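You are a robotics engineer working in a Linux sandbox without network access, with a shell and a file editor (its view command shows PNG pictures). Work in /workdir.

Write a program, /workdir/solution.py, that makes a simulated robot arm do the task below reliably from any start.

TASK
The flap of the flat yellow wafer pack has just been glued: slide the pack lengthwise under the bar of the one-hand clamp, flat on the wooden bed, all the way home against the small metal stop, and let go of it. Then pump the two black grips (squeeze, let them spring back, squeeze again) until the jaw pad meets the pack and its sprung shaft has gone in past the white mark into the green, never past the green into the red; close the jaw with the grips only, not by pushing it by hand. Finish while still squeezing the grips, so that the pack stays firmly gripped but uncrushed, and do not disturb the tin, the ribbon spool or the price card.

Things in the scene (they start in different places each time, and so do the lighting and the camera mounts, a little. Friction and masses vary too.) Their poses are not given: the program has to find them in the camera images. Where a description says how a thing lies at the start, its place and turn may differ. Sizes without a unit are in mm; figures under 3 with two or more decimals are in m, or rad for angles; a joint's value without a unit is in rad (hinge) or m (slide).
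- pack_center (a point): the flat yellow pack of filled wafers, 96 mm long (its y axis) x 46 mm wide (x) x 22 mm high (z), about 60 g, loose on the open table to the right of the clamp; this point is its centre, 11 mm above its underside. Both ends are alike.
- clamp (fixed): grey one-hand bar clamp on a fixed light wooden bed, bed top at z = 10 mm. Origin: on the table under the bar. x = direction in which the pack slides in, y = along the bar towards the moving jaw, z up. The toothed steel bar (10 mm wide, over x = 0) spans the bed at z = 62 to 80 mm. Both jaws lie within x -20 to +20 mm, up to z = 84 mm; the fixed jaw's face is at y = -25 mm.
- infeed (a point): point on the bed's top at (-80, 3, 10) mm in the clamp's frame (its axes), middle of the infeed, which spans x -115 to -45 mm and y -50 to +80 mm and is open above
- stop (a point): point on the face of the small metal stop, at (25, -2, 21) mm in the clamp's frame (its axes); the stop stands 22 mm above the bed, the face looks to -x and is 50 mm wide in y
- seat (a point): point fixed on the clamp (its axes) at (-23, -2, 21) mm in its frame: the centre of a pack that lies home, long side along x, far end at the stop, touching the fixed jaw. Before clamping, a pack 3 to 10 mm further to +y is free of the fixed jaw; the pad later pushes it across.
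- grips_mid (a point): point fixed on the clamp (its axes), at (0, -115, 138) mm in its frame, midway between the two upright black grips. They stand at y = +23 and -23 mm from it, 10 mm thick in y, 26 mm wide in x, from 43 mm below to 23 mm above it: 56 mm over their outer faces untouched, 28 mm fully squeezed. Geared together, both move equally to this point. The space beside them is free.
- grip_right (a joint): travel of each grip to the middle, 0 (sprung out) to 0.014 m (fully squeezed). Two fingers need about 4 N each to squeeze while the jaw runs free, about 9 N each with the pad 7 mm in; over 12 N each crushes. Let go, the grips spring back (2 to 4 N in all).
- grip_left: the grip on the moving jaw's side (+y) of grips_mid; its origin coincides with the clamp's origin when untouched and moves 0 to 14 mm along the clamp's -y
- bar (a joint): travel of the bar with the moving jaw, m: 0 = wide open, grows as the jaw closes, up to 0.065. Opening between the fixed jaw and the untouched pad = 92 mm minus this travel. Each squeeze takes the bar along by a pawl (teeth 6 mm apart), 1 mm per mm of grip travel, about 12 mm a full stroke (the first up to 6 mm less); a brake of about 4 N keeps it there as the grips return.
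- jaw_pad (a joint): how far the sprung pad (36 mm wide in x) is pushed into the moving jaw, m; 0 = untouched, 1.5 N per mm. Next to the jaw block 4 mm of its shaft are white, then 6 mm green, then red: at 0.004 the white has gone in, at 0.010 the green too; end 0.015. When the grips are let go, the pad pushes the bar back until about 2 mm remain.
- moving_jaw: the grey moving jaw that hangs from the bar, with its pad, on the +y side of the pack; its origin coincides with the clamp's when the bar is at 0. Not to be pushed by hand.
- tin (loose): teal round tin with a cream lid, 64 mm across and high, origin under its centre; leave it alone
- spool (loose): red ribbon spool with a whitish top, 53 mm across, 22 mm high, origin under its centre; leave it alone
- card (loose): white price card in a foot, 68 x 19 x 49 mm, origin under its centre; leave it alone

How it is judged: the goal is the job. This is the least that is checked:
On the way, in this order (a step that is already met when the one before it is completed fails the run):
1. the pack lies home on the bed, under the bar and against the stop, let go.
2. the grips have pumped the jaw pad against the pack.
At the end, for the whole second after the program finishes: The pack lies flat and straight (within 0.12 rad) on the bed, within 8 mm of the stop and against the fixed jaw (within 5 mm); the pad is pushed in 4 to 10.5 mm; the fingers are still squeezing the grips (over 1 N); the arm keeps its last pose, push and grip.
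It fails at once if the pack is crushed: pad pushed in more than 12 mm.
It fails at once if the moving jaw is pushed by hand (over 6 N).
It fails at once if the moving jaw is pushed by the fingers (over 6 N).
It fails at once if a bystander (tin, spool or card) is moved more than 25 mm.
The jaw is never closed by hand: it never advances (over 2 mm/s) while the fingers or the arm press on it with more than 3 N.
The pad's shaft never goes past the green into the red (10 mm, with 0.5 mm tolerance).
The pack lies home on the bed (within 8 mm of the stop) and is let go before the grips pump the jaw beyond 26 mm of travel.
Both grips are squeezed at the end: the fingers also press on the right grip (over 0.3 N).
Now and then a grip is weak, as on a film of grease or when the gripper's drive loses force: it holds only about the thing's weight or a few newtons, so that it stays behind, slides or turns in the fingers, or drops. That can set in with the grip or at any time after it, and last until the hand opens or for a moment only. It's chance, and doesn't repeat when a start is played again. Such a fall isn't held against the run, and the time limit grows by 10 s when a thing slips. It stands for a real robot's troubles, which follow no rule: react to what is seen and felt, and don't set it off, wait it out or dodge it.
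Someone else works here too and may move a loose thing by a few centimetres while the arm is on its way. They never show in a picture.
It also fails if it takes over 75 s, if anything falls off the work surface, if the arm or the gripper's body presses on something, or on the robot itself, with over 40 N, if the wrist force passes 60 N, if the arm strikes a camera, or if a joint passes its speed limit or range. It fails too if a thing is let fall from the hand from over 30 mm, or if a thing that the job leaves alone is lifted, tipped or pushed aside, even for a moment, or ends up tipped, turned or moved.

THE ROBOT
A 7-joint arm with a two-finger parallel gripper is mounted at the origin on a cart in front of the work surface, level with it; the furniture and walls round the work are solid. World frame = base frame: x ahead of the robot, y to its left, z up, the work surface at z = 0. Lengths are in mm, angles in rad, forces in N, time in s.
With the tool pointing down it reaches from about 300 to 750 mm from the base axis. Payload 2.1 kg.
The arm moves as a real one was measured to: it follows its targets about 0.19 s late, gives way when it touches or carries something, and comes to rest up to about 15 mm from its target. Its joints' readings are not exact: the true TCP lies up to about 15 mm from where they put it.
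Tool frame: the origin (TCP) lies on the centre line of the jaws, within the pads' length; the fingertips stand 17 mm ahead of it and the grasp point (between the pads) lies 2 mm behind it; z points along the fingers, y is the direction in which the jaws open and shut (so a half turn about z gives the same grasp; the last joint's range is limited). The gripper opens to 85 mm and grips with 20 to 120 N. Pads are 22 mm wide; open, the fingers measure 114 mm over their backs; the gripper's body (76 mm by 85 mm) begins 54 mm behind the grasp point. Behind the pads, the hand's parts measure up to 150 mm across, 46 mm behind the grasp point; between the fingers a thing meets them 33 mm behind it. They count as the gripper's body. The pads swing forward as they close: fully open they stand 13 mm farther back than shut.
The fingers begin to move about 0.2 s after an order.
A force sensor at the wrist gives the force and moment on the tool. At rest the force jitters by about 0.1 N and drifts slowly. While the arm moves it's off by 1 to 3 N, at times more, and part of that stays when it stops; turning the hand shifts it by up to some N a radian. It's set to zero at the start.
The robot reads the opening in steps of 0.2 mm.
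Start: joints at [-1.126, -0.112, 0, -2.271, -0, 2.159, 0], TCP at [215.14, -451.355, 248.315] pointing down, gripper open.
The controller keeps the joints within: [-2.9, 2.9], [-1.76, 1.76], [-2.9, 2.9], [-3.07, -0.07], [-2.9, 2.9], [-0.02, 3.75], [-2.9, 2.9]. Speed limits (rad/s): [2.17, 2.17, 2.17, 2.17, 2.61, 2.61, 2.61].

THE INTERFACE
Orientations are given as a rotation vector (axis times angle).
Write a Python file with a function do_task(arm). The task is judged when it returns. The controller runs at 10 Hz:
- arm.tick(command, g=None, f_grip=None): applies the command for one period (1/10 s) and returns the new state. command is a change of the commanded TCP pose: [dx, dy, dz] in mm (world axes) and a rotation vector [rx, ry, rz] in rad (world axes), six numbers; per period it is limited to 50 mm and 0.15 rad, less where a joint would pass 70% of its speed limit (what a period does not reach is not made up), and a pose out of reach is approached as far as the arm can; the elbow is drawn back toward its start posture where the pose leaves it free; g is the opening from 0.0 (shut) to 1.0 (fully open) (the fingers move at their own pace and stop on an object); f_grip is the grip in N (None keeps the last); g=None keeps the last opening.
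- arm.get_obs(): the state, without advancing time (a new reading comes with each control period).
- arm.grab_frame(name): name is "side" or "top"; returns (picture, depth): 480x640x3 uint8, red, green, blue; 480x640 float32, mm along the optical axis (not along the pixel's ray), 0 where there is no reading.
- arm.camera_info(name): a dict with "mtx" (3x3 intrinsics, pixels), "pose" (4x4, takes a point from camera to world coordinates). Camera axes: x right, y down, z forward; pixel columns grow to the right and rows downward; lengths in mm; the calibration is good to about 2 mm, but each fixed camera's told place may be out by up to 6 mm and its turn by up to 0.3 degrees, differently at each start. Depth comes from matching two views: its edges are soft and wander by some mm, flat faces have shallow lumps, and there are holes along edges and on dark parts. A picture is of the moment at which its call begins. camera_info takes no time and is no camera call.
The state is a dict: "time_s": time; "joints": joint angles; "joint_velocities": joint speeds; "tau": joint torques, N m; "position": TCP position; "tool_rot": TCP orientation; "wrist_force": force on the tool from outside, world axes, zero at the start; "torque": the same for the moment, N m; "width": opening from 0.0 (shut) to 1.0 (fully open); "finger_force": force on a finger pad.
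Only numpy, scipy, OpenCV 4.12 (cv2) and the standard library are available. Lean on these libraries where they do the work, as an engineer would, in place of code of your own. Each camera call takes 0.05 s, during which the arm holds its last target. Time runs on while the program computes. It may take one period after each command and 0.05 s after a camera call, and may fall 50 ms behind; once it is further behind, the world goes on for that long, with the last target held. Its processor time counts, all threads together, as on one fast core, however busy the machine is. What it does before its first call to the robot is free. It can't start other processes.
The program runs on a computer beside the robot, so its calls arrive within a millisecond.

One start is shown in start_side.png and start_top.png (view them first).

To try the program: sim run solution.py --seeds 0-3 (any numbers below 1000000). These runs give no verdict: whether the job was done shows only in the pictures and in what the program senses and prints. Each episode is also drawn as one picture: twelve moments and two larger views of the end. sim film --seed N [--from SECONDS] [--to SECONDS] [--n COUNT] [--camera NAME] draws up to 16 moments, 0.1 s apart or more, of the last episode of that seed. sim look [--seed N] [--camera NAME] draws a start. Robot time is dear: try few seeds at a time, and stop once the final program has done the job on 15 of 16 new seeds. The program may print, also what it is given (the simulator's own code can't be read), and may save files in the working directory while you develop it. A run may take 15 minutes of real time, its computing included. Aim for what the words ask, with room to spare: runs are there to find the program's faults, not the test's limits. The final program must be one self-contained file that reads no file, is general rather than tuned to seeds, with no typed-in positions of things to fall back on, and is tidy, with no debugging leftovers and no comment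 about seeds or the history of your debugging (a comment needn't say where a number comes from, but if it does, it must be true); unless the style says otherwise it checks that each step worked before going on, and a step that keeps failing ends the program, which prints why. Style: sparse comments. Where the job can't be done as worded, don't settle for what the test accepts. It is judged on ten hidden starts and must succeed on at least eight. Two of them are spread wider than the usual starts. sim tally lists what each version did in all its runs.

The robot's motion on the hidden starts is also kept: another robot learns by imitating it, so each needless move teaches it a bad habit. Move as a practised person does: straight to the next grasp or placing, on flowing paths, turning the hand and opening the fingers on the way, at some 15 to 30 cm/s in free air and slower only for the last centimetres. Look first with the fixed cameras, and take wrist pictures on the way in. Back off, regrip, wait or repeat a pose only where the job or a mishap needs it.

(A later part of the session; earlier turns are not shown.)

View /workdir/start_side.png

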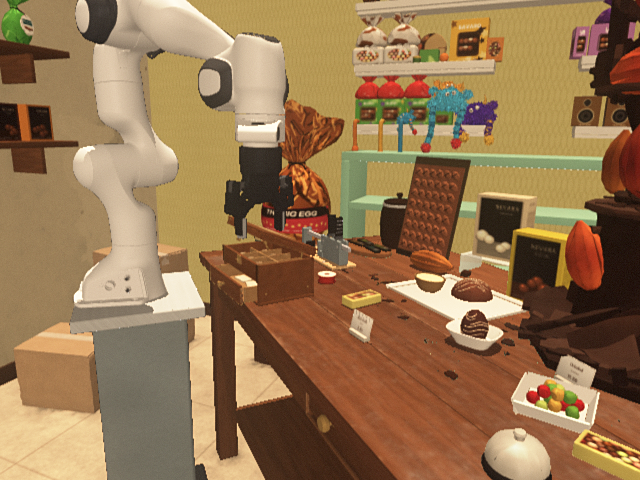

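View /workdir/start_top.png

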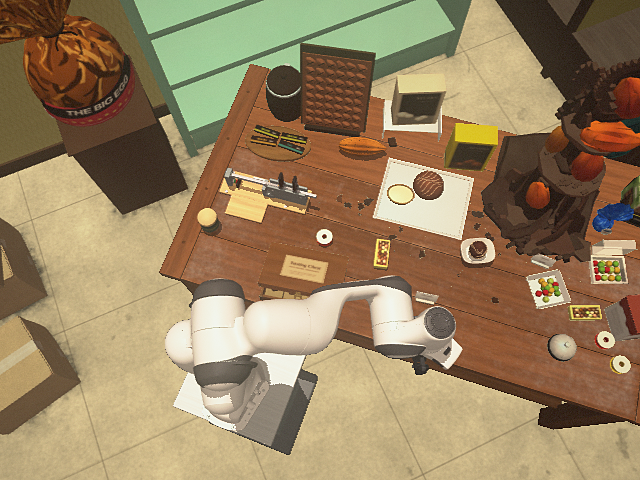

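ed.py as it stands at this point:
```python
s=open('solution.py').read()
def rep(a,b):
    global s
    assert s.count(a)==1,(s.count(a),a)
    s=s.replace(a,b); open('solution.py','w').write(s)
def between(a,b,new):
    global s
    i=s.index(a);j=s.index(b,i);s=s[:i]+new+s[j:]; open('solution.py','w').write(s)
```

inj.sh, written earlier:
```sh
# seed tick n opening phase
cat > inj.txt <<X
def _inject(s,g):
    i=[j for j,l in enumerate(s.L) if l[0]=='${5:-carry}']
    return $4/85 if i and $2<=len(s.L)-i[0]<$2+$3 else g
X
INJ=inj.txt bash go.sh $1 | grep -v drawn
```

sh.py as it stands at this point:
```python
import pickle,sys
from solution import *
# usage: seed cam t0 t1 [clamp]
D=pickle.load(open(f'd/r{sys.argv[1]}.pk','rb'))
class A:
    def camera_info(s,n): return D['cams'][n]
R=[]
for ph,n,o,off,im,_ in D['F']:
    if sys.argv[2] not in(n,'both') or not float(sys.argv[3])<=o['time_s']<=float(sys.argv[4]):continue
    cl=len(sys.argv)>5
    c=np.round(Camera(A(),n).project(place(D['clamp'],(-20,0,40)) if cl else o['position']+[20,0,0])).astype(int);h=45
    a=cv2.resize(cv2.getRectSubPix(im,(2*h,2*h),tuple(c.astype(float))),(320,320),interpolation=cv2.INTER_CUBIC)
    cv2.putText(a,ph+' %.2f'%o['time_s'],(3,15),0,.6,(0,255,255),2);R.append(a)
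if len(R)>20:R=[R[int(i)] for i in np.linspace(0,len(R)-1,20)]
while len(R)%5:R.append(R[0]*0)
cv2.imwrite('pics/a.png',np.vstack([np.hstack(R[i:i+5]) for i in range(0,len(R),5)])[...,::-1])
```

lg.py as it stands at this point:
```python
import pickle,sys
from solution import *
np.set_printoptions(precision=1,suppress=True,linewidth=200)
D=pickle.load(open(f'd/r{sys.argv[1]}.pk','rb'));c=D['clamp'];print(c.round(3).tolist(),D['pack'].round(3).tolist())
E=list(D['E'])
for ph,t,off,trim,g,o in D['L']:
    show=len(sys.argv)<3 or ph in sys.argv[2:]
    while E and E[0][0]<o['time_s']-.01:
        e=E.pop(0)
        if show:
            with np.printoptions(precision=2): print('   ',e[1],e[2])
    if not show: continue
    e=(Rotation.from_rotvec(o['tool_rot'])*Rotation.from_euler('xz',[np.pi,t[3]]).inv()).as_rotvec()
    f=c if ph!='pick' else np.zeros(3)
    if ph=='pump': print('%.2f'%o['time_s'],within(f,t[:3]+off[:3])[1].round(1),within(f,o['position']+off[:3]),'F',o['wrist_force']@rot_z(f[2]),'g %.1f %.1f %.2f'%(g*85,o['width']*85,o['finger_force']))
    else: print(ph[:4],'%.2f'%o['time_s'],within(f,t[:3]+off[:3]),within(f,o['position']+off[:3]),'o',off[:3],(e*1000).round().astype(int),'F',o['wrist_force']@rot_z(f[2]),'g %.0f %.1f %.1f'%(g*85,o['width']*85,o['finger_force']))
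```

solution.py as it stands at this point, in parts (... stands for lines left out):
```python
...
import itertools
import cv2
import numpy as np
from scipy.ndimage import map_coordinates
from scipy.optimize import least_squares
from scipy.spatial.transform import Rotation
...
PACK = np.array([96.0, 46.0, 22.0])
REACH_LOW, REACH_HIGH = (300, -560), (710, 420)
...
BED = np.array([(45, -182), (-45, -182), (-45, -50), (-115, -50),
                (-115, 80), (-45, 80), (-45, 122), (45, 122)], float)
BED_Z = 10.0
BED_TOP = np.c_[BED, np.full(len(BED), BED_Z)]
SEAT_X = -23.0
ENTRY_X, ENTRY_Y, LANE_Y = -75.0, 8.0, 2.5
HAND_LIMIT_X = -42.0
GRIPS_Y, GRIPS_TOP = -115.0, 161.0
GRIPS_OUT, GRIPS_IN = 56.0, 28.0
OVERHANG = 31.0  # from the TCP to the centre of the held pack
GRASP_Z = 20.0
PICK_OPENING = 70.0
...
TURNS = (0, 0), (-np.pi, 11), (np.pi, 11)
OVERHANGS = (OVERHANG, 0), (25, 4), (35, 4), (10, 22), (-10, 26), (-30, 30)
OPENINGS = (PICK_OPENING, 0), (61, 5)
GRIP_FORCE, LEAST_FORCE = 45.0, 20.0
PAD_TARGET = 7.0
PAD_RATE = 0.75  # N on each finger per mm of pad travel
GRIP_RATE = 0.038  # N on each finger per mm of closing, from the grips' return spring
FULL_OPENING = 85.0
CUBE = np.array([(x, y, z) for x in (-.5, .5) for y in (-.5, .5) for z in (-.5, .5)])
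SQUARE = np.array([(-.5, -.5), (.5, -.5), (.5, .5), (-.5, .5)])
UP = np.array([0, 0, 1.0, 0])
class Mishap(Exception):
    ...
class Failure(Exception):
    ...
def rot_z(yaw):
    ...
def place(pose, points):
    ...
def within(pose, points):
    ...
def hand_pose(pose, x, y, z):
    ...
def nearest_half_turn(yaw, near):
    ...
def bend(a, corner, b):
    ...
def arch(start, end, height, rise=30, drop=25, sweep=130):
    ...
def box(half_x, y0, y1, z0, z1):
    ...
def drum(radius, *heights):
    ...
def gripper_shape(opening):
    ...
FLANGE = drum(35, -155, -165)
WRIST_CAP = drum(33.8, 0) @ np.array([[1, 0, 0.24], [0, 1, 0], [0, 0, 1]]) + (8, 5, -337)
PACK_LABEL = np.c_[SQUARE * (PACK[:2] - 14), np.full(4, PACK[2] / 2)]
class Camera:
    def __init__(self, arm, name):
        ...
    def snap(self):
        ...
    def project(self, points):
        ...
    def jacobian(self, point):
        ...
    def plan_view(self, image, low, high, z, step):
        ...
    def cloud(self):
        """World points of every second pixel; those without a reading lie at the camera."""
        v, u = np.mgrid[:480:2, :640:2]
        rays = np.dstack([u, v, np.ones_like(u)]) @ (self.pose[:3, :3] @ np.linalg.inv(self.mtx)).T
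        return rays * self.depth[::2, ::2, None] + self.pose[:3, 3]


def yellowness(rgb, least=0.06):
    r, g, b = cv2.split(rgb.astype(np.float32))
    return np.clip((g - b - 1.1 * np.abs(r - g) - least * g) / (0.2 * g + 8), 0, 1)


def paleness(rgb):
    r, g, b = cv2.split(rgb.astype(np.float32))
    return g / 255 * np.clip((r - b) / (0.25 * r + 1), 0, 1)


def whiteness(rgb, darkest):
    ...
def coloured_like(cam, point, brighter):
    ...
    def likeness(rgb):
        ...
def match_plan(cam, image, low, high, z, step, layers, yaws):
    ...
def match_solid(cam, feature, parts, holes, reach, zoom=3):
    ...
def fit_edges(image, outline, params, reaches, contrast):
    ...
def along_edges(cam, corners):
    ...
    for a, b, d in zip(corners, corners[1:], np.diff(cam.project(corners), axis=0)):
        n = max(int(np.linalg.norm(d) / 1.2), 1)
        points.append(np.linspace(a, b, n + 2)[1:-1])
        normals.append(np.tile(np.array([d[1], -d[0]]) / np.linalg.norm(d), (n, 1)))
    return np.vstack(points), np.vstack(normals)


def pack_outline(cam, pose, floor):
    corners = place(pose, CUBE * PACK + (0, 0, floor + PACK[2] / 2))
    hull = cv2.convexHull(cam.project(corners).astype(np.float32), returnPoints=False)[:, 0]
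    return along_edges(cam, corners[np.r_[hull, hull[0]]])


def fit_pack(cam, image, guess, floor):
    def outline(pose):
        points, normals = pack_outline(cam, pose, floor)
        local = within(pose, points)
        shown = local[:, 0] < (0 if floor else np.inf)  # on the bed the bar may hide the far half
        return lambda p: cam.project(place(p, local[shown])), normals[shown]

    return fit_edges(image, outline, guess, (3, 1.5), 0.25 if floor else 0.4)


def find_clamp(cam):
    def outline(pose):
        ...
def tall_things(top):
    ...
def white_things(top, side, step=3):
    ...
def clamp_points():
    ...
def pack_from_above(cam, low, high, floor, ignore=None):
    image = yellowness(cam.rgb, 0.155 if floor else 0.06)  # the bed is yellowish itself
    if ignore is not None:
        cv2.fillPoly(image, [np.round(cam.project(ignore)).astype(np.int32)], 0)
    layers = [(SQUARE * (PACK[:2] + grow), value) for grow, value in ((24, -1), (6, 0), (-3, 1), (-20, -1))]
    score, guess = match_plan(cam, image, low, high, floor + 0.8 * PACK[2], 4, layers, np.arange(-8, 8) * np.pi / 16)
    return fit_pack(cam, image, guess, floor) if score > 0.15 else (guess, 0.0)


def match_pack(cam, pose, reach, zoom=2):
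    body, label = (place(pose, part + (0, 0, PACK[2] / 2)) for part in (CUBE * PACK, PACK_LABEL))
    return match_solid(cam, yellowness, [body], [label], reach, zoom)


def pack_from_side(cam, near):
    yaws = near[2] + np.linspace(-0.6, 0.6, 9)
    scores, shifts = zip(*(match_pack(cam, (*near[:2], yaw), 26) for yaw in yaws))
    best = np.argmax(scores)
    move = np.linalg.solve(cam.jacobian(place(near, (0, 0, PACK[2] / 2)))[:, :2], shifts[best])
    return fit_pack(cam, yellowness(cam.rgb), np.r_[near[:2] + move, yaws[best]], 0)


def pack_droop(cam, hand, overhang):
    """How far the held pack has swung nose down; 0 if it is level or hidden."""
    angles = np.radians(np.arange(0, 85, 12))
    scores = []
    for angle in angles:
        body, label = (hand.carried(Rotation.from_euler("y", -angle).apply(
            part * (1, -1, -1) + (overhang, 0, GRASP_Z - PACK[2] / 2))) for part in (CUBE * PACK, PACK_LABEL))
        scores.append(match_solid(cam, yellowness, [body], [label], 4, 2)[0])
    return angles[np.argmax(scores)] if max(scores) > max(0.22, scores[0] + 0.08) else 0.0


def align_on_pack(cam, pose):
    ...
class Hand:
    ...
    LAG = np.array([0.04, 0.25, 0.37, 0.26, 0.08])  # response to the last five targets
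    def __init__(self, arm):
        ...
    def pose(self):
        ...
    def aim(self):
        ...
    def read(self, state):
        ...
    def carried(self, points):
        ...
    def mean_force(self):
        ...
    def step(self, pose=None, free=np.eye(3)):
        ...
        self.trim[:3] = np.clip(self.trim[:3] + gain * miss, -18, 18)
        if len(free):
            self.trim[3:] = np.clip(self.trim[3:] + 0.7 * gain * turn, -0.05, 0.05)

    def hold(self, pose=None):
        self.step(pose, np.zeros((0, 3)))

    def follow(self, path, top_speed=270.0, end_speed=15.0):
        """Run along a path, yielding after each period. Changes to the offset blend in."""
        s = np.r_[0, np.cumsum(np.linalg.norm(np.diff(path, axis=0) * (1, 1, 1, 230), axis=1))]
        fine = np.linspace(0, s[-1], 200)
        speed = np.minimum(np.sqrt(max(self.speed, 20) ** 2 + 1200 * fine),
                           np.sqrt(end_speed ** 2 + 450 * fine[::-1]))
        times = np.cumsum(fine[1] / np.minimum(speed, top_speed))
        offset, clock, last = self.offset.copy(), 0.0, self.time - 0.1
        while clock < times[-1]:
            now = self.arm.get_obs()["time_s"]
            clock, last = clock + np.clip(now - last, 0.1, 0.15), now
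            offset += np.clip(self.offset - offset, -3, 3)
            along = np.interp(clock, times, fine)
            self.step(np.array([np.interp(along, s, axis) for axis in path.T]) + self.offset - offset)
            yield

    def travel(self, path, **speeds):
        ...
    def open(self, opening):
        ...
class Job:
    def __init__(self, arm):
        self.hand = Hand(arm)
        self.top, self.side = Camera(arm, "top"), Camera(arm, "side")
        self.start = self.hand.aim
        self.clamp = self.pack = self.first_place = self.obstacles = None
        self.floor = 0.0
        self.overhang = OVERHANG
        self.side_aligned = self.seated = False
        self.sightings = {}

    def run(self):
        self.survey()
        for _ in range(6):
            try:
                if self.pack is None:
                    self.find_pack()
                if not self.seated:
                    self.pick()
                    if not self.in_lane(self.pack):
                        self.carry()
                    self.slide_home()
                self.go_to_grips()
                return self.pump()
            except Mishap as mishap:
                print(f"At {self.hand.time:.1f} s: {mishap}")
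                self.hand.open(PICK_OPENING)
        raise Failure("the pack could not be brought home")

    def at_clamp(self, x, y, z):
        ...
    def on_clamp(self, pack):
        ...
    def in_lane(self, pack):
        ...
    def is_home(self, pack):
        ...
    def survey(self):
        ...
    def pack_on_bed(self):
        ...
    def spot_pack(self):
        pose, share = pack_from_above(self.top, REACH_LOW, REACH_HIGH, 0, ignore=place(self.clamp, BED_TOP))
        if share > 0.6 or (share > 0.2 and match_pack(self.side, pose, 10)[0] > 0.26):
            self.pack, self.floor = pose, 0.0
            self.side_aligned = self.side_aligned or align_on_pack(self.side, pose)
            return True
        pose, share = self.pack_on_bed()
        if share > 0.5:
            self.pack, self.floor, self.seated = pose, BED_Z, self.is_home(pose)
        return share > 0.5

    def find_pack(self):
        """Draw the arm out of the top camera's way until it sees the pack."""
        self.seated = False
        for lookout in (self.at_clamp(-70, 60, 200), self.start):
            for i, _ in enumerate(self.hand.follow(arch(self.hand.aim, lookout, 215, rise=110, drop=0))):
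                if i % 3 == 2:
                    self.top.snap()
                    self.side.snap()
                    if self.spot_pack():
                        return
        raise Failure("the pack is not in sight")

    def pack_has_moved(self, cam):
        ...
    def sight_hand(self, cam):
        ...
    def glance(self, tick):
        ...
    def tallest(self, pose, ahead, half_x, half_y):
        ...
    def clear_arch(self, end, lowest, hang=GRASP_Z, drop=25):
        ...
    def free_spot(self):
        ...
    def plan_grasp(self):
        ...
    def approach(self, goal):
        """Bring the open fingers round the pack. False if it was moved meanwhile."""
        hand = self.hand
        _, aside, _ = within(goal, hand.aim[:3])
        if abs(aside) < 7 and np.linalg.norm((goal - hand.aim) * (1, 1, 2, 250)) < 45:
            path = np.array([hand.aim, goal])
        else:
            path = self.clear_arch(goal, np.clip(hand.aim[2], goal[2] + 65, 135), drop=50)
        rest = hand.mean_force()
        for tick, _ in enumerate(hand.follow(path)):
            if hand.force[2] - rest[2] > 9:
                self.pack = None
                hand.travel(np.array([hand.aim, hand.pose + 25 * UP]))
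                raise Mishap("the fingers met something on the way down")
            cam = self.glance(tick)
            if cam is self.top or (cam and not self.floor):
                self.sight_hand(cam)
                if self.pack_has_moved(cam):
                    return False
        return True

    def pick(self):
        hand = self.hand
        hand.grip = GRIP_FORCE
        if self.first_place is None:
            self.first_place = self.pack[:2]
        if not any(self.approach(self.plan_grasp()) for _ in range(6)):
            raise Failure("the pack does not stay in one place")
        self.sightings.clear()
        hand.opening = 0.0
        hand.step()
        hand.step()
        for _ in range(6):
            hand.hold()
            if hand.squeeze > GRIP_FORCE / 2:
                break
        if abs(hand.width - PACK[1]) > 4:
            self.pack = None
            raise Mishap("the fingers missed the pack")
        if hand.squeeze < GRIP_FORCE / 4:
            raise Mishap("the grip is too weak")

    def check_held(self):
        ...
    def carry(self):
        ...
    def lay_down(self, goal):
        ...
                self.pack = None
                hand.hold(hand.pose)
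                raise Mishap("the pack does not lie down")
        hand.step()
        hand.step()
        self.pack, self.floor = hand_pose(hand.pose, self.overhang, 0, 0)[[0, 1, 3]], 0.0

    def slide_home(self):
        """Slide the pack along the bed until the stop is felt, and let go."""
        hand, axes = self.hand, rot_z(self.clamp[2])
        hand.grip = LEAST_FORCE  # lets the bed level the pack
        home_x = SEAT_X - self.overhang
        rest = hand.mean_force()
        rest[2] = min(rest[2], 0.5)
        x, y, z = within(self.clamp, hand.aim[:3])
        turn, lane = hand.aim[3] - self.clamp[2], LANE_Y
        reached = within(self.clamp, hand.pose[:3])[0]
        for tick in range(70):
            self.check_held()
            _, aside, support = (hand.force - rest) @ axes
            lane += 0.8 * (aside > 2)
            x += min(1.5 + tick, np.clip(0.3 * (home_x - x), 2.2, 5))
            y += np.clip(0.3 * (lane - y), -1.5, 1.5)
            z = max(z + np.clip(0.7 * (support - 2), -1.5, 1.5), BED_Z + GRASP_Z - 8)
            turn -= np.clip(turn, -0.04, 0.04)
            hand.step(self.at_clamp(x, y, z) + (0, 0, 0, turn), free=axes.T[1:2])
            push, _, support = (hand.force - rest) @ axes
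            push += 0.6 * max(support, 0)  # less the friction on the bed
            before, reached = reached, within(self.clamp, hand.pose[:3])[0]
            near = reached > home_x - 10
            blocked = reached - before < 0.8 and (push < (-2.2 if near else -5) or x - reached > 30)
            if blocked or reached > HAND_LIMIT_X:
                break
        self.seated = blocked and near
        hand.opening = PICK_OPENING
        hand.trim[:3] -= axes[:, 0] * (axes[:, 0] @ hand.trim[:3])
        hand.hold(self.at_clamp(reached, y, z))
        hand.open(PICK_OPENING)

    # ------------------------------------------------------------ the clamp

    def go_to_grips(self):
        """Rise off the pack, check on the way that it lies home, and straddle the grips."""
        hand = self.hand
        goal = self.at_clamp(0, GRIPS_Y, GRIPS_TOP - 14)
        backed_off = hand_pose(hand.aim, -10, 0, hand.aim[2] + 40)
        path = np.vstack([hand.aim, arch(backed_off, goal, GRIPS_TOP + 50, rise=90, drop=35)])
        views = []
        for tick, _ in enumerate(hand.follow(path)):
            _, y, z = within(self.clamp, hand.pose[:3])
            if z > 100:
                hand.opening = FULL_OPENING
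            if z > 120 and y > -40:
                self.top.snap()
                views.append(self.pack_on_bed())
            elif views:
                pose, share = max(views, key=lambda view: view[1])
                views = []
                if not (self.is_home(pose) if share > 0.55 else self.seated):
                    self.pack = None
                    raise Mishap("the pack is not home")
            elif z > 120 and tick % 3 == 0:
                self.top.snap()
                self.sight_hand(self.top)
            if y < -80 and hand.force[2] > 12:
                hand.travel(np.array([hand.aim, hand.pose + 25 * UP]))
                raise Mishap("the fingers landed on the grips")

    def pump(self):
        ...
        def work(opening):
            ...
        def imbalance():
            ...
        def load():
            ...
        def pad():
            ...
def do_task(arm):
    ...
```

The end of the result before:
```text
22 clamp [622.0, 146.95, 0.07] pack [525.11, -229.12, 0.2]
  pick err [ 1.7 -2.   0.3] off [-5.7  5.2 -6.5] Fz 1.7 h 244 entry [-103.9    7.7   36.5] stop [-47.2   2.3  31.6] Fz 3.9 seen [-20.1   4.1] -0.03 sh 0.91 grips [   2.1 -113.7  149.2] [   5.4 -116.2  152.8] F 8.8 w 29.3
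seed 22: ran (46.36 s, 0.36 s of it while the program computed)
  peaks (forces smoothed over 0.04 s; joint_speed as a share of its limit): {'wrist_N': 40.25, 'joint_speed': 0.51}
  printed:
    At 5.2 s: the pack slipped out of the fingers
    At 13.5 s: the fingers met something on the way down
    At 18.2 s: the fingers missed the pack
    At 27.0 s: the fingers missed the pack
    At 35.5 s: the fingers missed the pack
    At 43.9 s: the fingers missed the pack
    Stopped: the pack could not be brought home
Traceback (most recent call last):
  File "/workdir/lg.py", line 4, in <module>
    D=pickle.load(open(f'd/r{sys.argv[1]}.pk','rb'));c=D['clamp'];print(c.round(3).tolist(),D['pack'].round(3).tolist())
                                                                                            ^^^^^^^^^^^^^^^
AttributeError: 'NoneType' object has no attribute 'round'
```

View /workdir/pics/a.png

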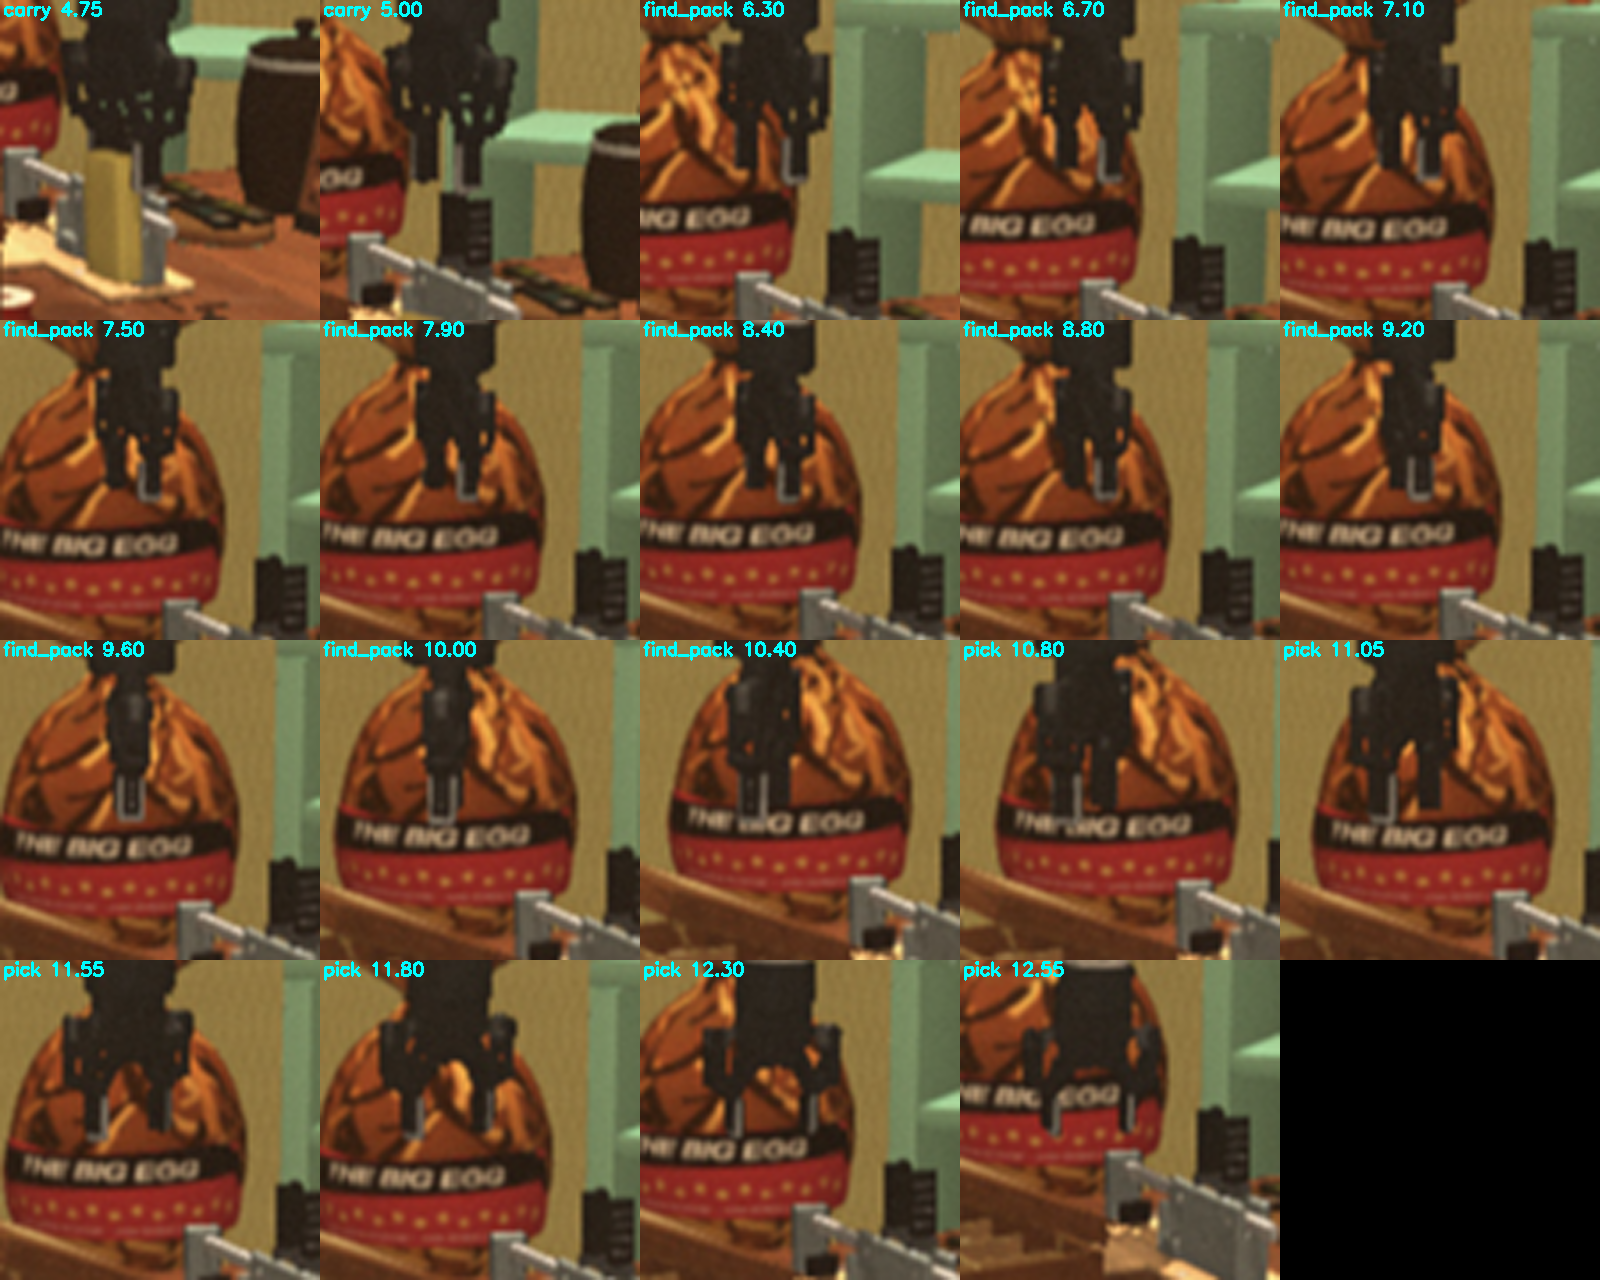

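```bash
cd /workdir; cp d/r22.pk d/r922.pk; sed -i "s/print(c.round(3).tolist(),D\['pack'\].round(3).tolist())/print(c.round(3).tolist(),D['pack'])/" lg.py; python3 lg.py 22 find_pack | grep pack_ | head -30; python3 - <<'E'
import pickle,numpy as np,cv2
from solution import *
D=pickle.load(open('d/r22.pk','rb'))
F=[f for f in D['F'] if f[0]=='find_pack']
a=F[2][4][150:300,180:440];b=F[3][4][200:350,260:400];c=F[20][4][150:300,180:440]
im=np.hstack([a,b]);y=lambda im,l:np.dstack([yellowness(im,l)*255]*3).astype(np.uint8)
cv2.imwrite('pics/a.png',cv2.resize(np.vstack([im,y(np.hstack([c,b]),.155)]),None,fx=4,fy=4,interpolation=2)[...,::-1])
E
```

View /workdir/pics/a.png

```text
    pack_from_above (array([ 561.2 , -246.11,   -0.26]), np.float64(0.43661971830985913))
    pack_from_above (array([541.37, 138.41,  -1.59]), np.float64(0.45714285714285713))
    pack_from_above (array([ 561.12, -246.09,   -0.26]), np.float64(0.43661971830985913))
    pack_from_above (array([538.46, 161.82,  -1.57]), 0.0)
    pack_from_above (array([ 561.33, -246.16,   -0.27]), np.float64(0.4225352112676056))
    pack_from_above (array([531.94, 123.47,  -1.51]), np.float64(0.4))
    pack_from_above (array([ 561.27, -246.12,   -0.26]), np.float64(0.43661971830985913))
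    pack_from_above (array([541. , 162.9,  -1.3]), np.float64(0.34285714285714286))
    pack_from_above (array([ 561.27, -246.22,   -0.27]), np.float64(0.4084507042253521))
    pack_from_above (array([571.5 , 197.14,   1.29]), np.float64(0.29411764705882354))
    pack_from_above (array([ 561.25, -246.15,   -0.26]), np.float64(0.43661971830985913))
    pack_from_above (array([567.36, 210.41,   1.56]), np.float64(0.37142857142857144))
    pack_from_above (array([ 561.18, -246.08,   -0.26]), np.float64(0.43661971830985913))
    pack_from_above (array([566.46, 169.82,   1.37]), 0.0)
    pack_from_above (array([ 561.34, -246.15,   -0.26]), np.float64(0.43661971830985913))
    pack_from_above (array([574.46, 181.82,  -1.57]), 0.0)
    pack_from_above (array([ 561.28, -246.09,   -0.27]), np.float64(0.4225352112676056))
    pack_from_above (array([606.46, 201.82,   0.2 ]), 0.0)
    pack_from_above (array([ 561.26, -246.13,   -0.27]), np.float64(0.4225352112676056))
    pack_from_above (array([611.23, 144.46,  -1.45]), np.float64(0.4857142857142857))
    pack_from_above (array([ 561.38, -246.15,   -0.27]), np.float64(0.4225352112676056))
    pack_from_above (array([598.46, 189.82,   0.39]), 0.0)
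    pack_from_above (array([ 561.36, -246.13,   -0.27]), np.float64(0.4225352112676056))
    pack_from_above (array([605.47, 204.31,   0.24]), np.float64(0.47058823529411764))
    pack_from_above (array([ 561.23, -246.2 ,   -0.26]), np.float64(0.43661971830985913))
    pack_from_above (array([578.46, 101.82,   1.18]), 0.0)
    pack_from_above (array([ 561.36, -246.18,   -0.27]), np.float64(0.4225352112676056))
    pack_from_above (array([598.46, 189.82,   0.  ]), 0.0)
    pack_from_above (array([ 561.29, -246.17,   -0.27]), np.float64(0.4225352112676056))
    pack_from_above (array([609.86, 172.76,   0.03]), 0.0)
```

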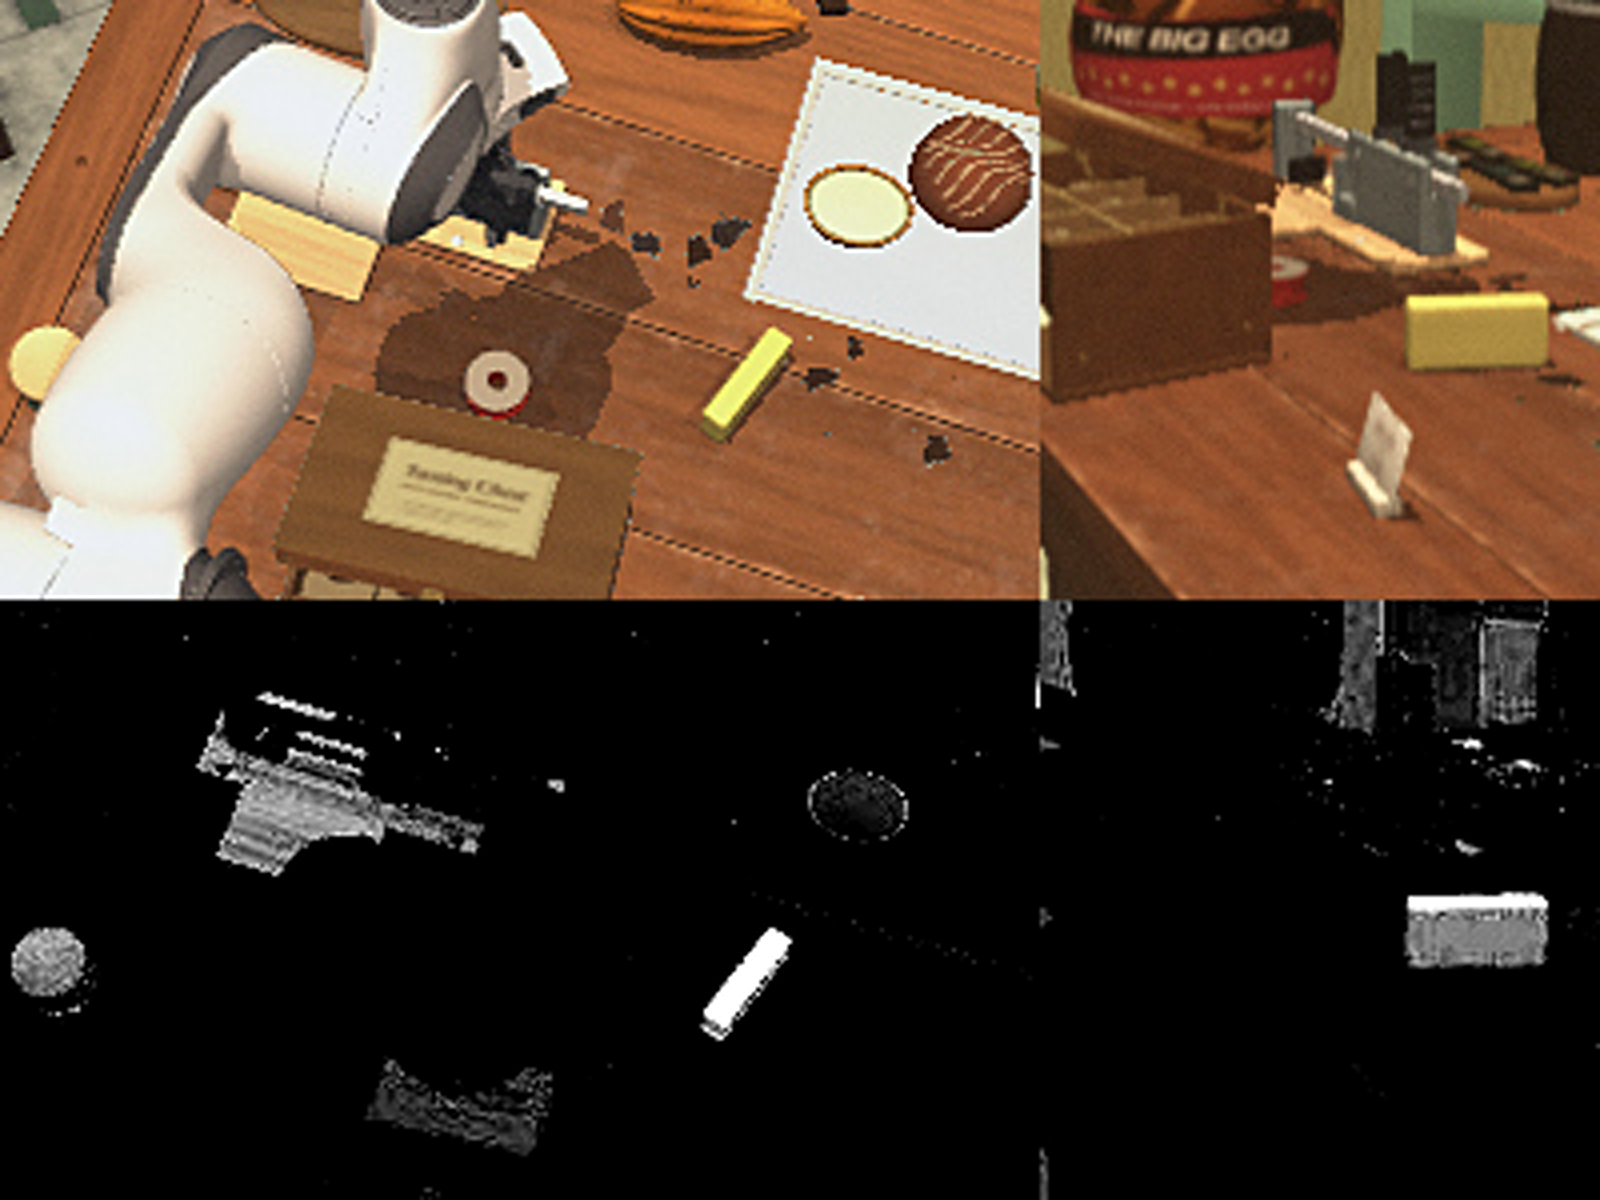

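```bash
cd /workdir; python3 - <<'E'
from ed import *
between("def yellowness","def paleness",'''def yellowness(rgb, strict=False):
    """Strict also rejects the bed, which looks yellow where it is overexposed."""
    r, g, b = cv2.split(rgb.astype(np.float32))
    least = 0.14 + 0.16 * np.clip((g - 200) / 25, 0, 1) if strict else 0.06
    return np.clip((g - b - 1.1 * np.abs(r - g) - least * g) / ((0.14 if strict else 0.2) * g + 8), 0, 1)


''')
rep("yellowness(cam.rgb, 0.155 if floor else 0.06)  # the bed is yellowish itself","yellowness(cam.rgb, strict=floor > 0)")
rep('''def pack_outline(cam, pose, floor):
    corners = place(pose, CUBE * PACK + (0, 0, floor + PACK[2] / 2))''','''def pack_outline(cam, pose, floor, size=PACK):
    corners = place(pose, CUBE * size + (0, 0, floor + size[2] / 2))''')
rep("def fit_pack(cam, image, guess, floor):","def fit_pack(cam, image, guess, floor, size=PACK):")
rep("pack_outline(cam, pose, floor)\n","pack_outline(cam, pose, floor, size)\n")
rep("def match_pack(",'''def upright_pack(cam, near):
    """(share, pose, size) of the best fit of a pack that stands on a side or an end."""
    fits, image = [], yellowness(cam.rgb)
    for size in PACK[[0, 2, 1]], PACK[[1, 2, 0]]:
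        corners = CUBE * size + (0, 0, size[2] / 2)
        guess = best_turn(cam, near, np.arange(-4, 4) * np.pi / 8,
                          lambda pose: match_solid(cam, yellowness, [place(pose, corners)], [], 14, 2))
        pose, share = fit_pack(cam, image, guess, 0, size)
        fits.append((share, pose, size))
    return max(fits, key=lambda fit: fit[0])


def label_side(cam, pose, size):
    """+1 if an upright pack's label faces along its +y, else -1."""
    facing = np.sign(within(pose, cam.pose[:3, 3])[1])
    face = [(x * size[0], facing * size[1] / 2, z * size[2]) for x in (-.25, -.1, .1, .25) for z in (.35, .5, .65)]
    plain = map_coordinates(yellowness(cam.rgb), cam.project(place(pose, face)).T[::-1], order=1).mean() > 0.6
    return -facing if plain else facing


def best_turn(cam, near, turns, match):
    scores, shifts = zip(*(match(near + (0, 0, turn)) for turn in turns))
    best = np.argmax(scores)
    move = np.linalg.solve(cam.jacobian(place(near, (0, 0, PACK[2] / 2)))[:, :2], shifts[best])
    return near + (*move, turns[best])


def match_pack(''')
between("    yaws = near[2] + np.linspace","def pack_droop",'''    guess = best_turn(cam, near, np.linspace(-0.6, 0.6, 9), lambda pose: match_pack(cam, pose, 26))
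    return fit_pack(cam, yellowness(cam.rgb), guess, 0)


''')
rep("np.arange(0, 85, 12)","np.arange(0, 100, 12)")
between("        if share > 0.6 or (share > 0.2","    def find_pack",'''        if 0 < share < 0.75 and self.first_place is not None:
            upright_share, upright_pose, size = upright_pack(self.top, pose)
            if upright_share > max(0.65, share + 0.1):
                self.pack, self.floor, self.upright = upright_pose, 0.0, size
                return True
        if share > 0.6 or (share > 0.2 and match_pack(self.side, pose, 10)[0] > 0.26):
            self.pack, self.floor = pose, 0.0
            self.side_aligned = self.side_aligned or align_on_pack(self.side, pose)
            return True
        if self.first_place is not None:
            pose, share = self.pack_on_bed()
            if share > 0.55:
                self.pack, self.floor, self.seated = pose, BED_Z, self.is_home(pose)
                return True
        return False

''')
rep("self.first_place = self.obstacles = None","self.first_place = self.obstacles = None\n        self.upright = None  # the pack's size as it stands, if it has fallen on a side or an end")
rep('''                    self.find_pack()
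''','''                    self.find_pack()
                if self.upright is not None:
                    self.topple()
                    continue
''')
rep("for _ in range(6):\n            try:","for _ in range(7):\n            try:")
rep("    def slide_home(self):",'''    def topple(self):
        """Tip an upright pack over with a rising push on its label."""
        hand = self.hand
        self.pack[2] = nearest_half_turn(self.pack[2], 0)
        side = label_side(self.side, self.pack, self.upright)
        start, end = hand_pose(self.pack, 0, 36 * side, 45), hand_pose(self.pack, 0, -14 * side, 64)
        hand.opening = 0.0
        hand.travel(self.clear_arch(start, 140, drop=60), braking=150)
        hand.travel(np.array([start, end]), top_speed=45)
        hand.step()
        self.pack = self.upright = None

    def slide_home(self):''')
rep("end_speed=15.0):","end_speed=15.0, braking=225.0):")
rep("450 * fine[::-1]","2 * braking * fine[::-1]")
rep("hand.follow(path)):\n            if hand.force[2] - rest","hand.follow(path, braking=90 if self.wary else 225)):\n            if hand.force[2] - rest")
rep("self.side_aligned = self.seated = False","self.side_aligned = self.seated = self.wary = False")
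rep("                self.hand.open(PICK_OPENING)\n","                self.wary = True\n                self.hand.open(PICK_OPENING)\n")
E
cat > fp.py <<'E'
import pickle,sys,time
import solution as S
from solution import *
mp=S.match_plan;last=[0]
def w(*a):
    r=mp(*a);last[0]=r[0];return r
S.match_plan=w
for s in sys.argv[1:]:
    D=pickle.load(open(f'd/r{s}.pk','rb'));c=D['clamp']
    class A:
        def camera_info(s,n): return D['cams'][n]
    cam=Camera(A(),'top');J=Job.__new__(Job);J.top=cam;J.clamp=c;T=[];N=[]
    for ph,n,o,off,im,_ in D['F']:
        if n!='top':continue
        cam.rgb=im;p,sh=J.pack_on_bed()
        if ph=='go_to_grips' and within(c,o['position']+off[:3])[1]>-40:T.append('%.2f/%.2f%s x%.0f'%(last[0],sh,'' if J.is_home(p) else '!',J.on_clamp(p)[0]))
        elif ph in('survey','pick') or s=='922':N.append((last[0],sh))
    print(s,T,np.max(N,0).round(2))
F=[f for f in D['F'] if f[0]=='find_pack'];cam.rgb=F[2][4];t=time.time();u=upright_pack(cam,np.array([561.,-246,-.26]));print(u,time.time()-t)
sd=Camera(A(),'side');sd.mtx=D['smtx'];sd.rgb=F[3][4];print(label_side(sd,*u[1:]))
E
python3 fp.py 1 0 2 3 4 5 7 10 11 12 13 14 15 16 17 23 922
```

```text
1 ['0.16/0.00! x-47', '0.37/0.68 x-21', '0.43/0.74 x-21'] [0.04 0.  ]
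0 ['0.37/1.00 x-21', '0.41/1.00 x-21', '0.43/1.00 x-21'] [0.01 0.  ]
2 ['0.45/1.00 x-20', '0.44/1.00 x-21', '0.44/1.00 x-20'] [0.02 0.  ]
3 ['0.33/0.97 x-21', '0.36/0.97 x-21', '0.35/0.94 x-21'] [0.01 0.  ]
4 ['0.44/0.83 x-21', '0.45/0.89 x-21', '0.45/0.89 x-21'] [0.07 0.  ]
5 ['0.35/0.65 x-21', '0.43/0.79 x-21', '0.44/0.76 x-21'] [0.1 0. ]
7 ['0.38/0.67 x-22', '0.38/0.89 x-22', '0.42/0.77 x-22'] [0.11 0.  ]
10 ['0.25/0.94 x-20', '0.29/0.86 x-20', '0.29/0.83 x-20'] [0.01 0.  ]
11 ['0.40/0.97 x-21', '0.40/0.92 x-21', '0.41/0.83 x-21'] [0.01 0.  ]
12 ['0.44/0.91 x-21', '0.45/0.94 x-21', '0.44/0.71 x-21'] [0. 0.]
13 ['0.32/0.88 x-21', '0.34/1.00 x-21', '0.35/0.91 x-21'] [0.02 0.  ]
14 ['0.33/0.88 x-20', '0.40/0.91 x-20', '0.40/0.88 x-20'] [0.01 0.  ]
15 ['0.26/0.66 x-18', '0.28/0.69 x-19', '0.27/0.60 x-19'] [0.15 0.37]
16 ['0.47/0.97 x-21', '0.46/0.97 x-21', '0.47/1.00 x-21'] [0.05 0.  ]
17 ['0.31/0.83 x-21', '0.36/0.71 x-21', '0.39/0.71 x-20'] [0.13 0.  ]
23 ['0.38/0.91 x-20', '0.37/0.91 x-21', '0.37/0.89 x-21'] [0.02 0.  ]
922 [] [0.08 0.  ]
(np.float64(0.9523809523809523), array([ 5.58825489e+02, -2.36461479e+02, -2.58963627e-01]), array([96., 22., 46.])) 0.026993751525878906
1.0
```

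```bash
cd /workdir; sed -i 's/if score > 0.15 else/if score > 0.17 else/' solution.py; bash inj.sh 22 5 5 46.48; python3 lg.py 22 topple | tr -s ' ' | tail -18; python3 sh.py 22 side 9 22; cp pics/a.png pics/b.png; bash inj.sh 22 5 1 46.48;  python3 lg.py 22 carry lay_down run | tr -s ' '| sed -n 8,70p; python3 sh.py 22 side 4.5 13
```

View /workdir/pics/b.png

```text
seed 22: ran (27.37 s, 0.07 s of it while the program computed)
  peaks (forces smoothed over 0.04 s; joint_speed as a share of its limit): {'wrist_N': 9.43, 'joint_speed': 0.31}
  printed:
    At 5.2 s: the pack slipped out of the fingers
    Clamped after 25.9 s, with the pad about 6.3 mm in.
topp 8.15 [ -77.5 -343.9 49.7] [ -75.6 -341.5 61.5] o [-5.7 5.2 -6.5] [7 3 0] F [ 1.3 -0.5 0.3] g 0 0.0 0.0
topp 8.25 [ -77.5 -343.9 46.7] [ -75.7 -342.9 56.5] o [-5.7 5.2 -6.5] [ 6 2 -1] F [ 1.4 -0.3 0.6] g 0 0.0 0.0
topp 8.35 [ -77.5 -343.9 45.2] [ -76. -344.1 52.9] o [-5.7 5.2 -6.5] [ 4 1 -2] F [ 1.3 -0.9 -0.4] g 0 0.0 0.0
topp 8.45 [ -77.5 -343.9 45. ] [ -76.1 -344.9 50.4] o [-5.7 5.2 -6.5] [ 3 1 -2] F [ 1. -0.5 -0.3] g 0 0.0 0.0
topp 8.55 [ -78.5 -347.1 46.3] [ -76.1 -345.3 48.9] o [-5.7 5.2 -6.5] [ 2 0 -2] F [ 0.8 -0.8 -0.2] g 0 0.0 0.0
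topp 8.65 [ -79.9 -351. 47.9] [ -76.4 -346.2 48.4] o [-5.7 5.2 -6.5] [ 1 0 -3] F [ 1.3 -0.2 -0.1] g 0 0.0 0.0
topp 8.75 [ -81.2 -355. 49.4] [ -77.2 -348.3 48.5] o [-5.7 5.2 -6.5] [-1 0 -5] F [ 0.8 -0.3 -0.1] g 0 0.0 0.0
topp 8.85 [ -82.5 -359. 51. ] [ -78.5 -351.4 48.5] o [-5.7 5.2 -6.5] [ -3 1 -10] F [ 1.4 -0.6 0.7] g 0 0.0 0.0
topp 8.95 [ -83.9 -363. 52.6] [ -79.9 -355. 48.7] o [-5.7 5.2 -6.5] [ -4 1 -15] F [ 2. -0.6 -0.1] g 0 -0.0 0.1
topp 9.05 [ -85.2 -367. 54.2] [ -81.1 -359. 49.1] o [-5.7 5.2 -6.5] [ -5 0 -17] F [ 1. -0.5 -0.1] g 0 -0.0 0.1
topp 9.15 [ -86.5 -371. 55.8] [ -82.1 -363.2 49.8] o [-5.7 5.2 -6.5] [ -6 -2 -16] F [1.3 0.1 0.3] g 0 -0.0 0.1
topp 9.25 [ -87.9 -375. 57.4] [ -83. -367.7 50.7] o [-5.7 5.2 -6.5] [ -6 -4 -14] F [1.5 0.3 0.2] g 0 -0.0 0.1
topp 9.35 [ -89.2 -379. 59. ] [ -83.9 -372.4 51.6] o [-5.7 5.2 -6.5] [ -7 -6 -10] F [ 1.2 -1.1 -0.2] g 0 -0.0 0.0
topp 9.45 [ -90.5 -383. 60.6] [ -84.7 -377. 52.7] o [-5.7 5.2 -6.5] [-8 -9 -7] F [ 1.7 -0.5 0.4] g 0 0.0 0.0
topp 9.55 [ -91.9 -386.9 62.2] [ -85.5 -381.6 54.1] o [-5.7 5.2 -6.5] [-10 -11 -4] F [ 1. -0.3 -0.1] g 0 0.0 0.0
topp 9.65 [ -93. -390.3 63.6] [ -86.5 -385.9 56. ] o [-5.7 5.2 -6.5] [-11 -14 -2] F [ 1.3 -0.9 -0.1] g 0 0.0 0.0
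topp 9.75 [ -93.3 -391.3 64. ] [ -87.7 -389.7 58.4] o [-5.7 5.2 -6.5] [-12 -17 0] F [ 0.5 -1.2 0.3] g 0 0.0 0.0
topp 9.85 [ -93.3 -391.3 64. ] [ -89.3 -392.1 60.9] o [-5.7 5.2 -6.5] [-12 -16 1] F [ 0.7 -1.2 0.6] g 0 0.0 0.0
seed 22: ran (18.7 s)
  peaks (forces smoothed over 0.04 s; joint_speed as a share of its limit): {'wrist_N': 9.51, 'joint_speed': 0.31}
  printed:
    Clamped after 17.3 s, with the pad about 6.3 mm in.
 pack_droop 0.0
carr 4.40 [-146.5 -363.2 134.8] [-139. -378.4 66.4] o [-6.6 4.9 -6.5] [-17 -14 0] F [ 1.2 -1.1 -1.6] g 46 45.1 48.9
carr 4.50 [-145.5 -355.5 160.6] [-138.5 -377.3 94.3] o [-6.6 4.9 -6.5] [-20 -12 -1] F [ 0.8 -0.4 -1.5] g 0 45.1 48.9
carr 4.65 [-143.1 -336.7 196.2] [-136.4 -369. 142.2] o [-5.7 5.2 -6.5] [-23 -14 5] F [ 2.8 -0.7 0.8] g 0 44.9 50.4
carr 4.75 [-140.9 -318.4 215.7] [-136.7 -358.3 169.6] o [-5.7 5.2 -6.5] [-21 -14 16] F [ 1.1 -0.7 0. ] g 0 44.9 50.4
 pack_droop 0.20943951023931956
carr 4.90 [-136.4 -283.2 234.4] [-135.2 -333.5 206.7] o [-5.7 5.2 -6.5] [-18 -14 31] F [ 1.7 -0.2 0.8] g 0 44.9 50.4
carr 5.00 [-133.2 -257. 239.3] [-132.6 -312.6 224.3] o [-5.7 5.2 -6.5] [-16 -14 34] F [ 2.5 -1.3 0.6] g 0 44.9 50.4
 pack_droop 0.20943951023931956
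carr 5.15 [-128.2 -216.9 240. ] [-125.9 -271.9 240.7] o [-5.7 5.2 -6.5] [-14 -14 39] F [ 1.1 -1.3 -0. ] g 0 44.9 50.4
carr 5.25 [-124.8 -190.2 240. ] [-122.6 -244.7 243.6] o [-5.7 5.2 -6.5] [-12 -14 39] F [ 2.5 -1. 0.6] g 0 44.9 50.4
carr 5.40 [-119.8 -150.2 240. ] [-119.5 -202.5 241.3] o [-6. 3.4 -6.5] [-9 -7 41] F [ 2.2 -0.4 0.4] g 0 44.9 50.5
carr 5.50 [-116.5 -123.5 240. ] [-117.8 -176.1 239.5] o [-6. 3.4 -6.5] [-7 -4 38] F [ 1.7 -0.9 0.3] g 0 44.9 50.5
 pack_droop 0.20943951023931956
carr 5.65 [-111.5 -83.8 235.6] [-114.3 -133.5 238.4] o [-6. 3.4 -6.5] [-7 -2 38] F [ 2. 0.1 -0.5] g 0 44.9 50.5
carr 5.75 [-108.4 -58.9 225.8] [-113.4 -108.3 238.2] o [-6. 3.4 -6.5] [-7 -2 34] F [ 2.4 -1.3 0.4] g 0 44.9 50.5
 pack_droop 0.20943951023931956
carr 5.90 [-104.5 -28.3 200.2] [-115.1 -68.3 234.7] o [-6. 3.4 -6.5] [-7 4 30] F [2.3 0.2 0.6] g 0 44.9 50.5
carr 6.00 [-102.8 -14.1 177.9] [-115.3 -45.9 226.4] o [-6. 3.4 -6.5] [-3 5 22] F [0.4 0.6 1.7] g 0 44.9 50.5
carr 6.15 [-101.2 -1.6 144.2] [-115.6 -19.5 198.6] o [-7.3 1.9 -6.5] [ 3 8 13] F [ 0.3 0.9 -0.5] g 0 44.9 50.5
carr 6.25 [-100.6 2.9 123.5] [-113.4 -8.9 176.1] o [-7.3 1.9 -6.5] [3 8 8] F [2.4 0.5 0.7] g 0 44.9 50.5
 pack_droop 0.20943951023931956
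carr 6.40 [-100.2 6.4 96.2] [-110.8 2.2 138.4] o [-7.3 1.9 -6.5] [ 5 14 3] F [ 0.2 -0.4 -1.7] g 0 44.9 50.5
carr 6.50 [-100.1 7.4 80.7] [-108.9 5.1 117.2] o [-7.3 1.9 -6.5] [ 7 16 1] F [ 1.3 0.6 -0.1] g 0 44.9 50.5
 pack_droop 0.20943951023931956
carr 6.65 [-100. 8. 61.6] [-107.2 6.5 88.4] o [-7.3 1.9 -6.5] [ 8 18 -2] F [ 1.6 -1.3 -0.5] g 0 44.9 50.5
carr 6.75 [-100. 8. 51.6] [-106.5 6.5 73.9] o [-7.3 1.9 -6.5] [ 7 17 -3] F [ 1.2 -0.8 -0.7] g 0 44.9 50.5
carr 6.90 [-100. 8. 40.9] [-107.8 4.9 55.8] o [-8.9 0.2 -6.5] [ 6 16 -4] F [ 1.5 -1. -1.6] g 0 44.9 50.5
carr 7.00 [-100. 8. 36.8] [-106.5 5.5 49.1] o [-8.9 0.2 -6.5] [ 5 11 -4] F [-2. -1.6 10.6] g 0 44.9 51.9
 pack_droop 0.0
carr 7.15 [-100. 8. 34.] [-102. 7. 49.3] o [-8.9 0.2 -6.5] [ 2 -2 -3] F [-0.2 -1.2 6.1] g 0 44.9 51.2
```

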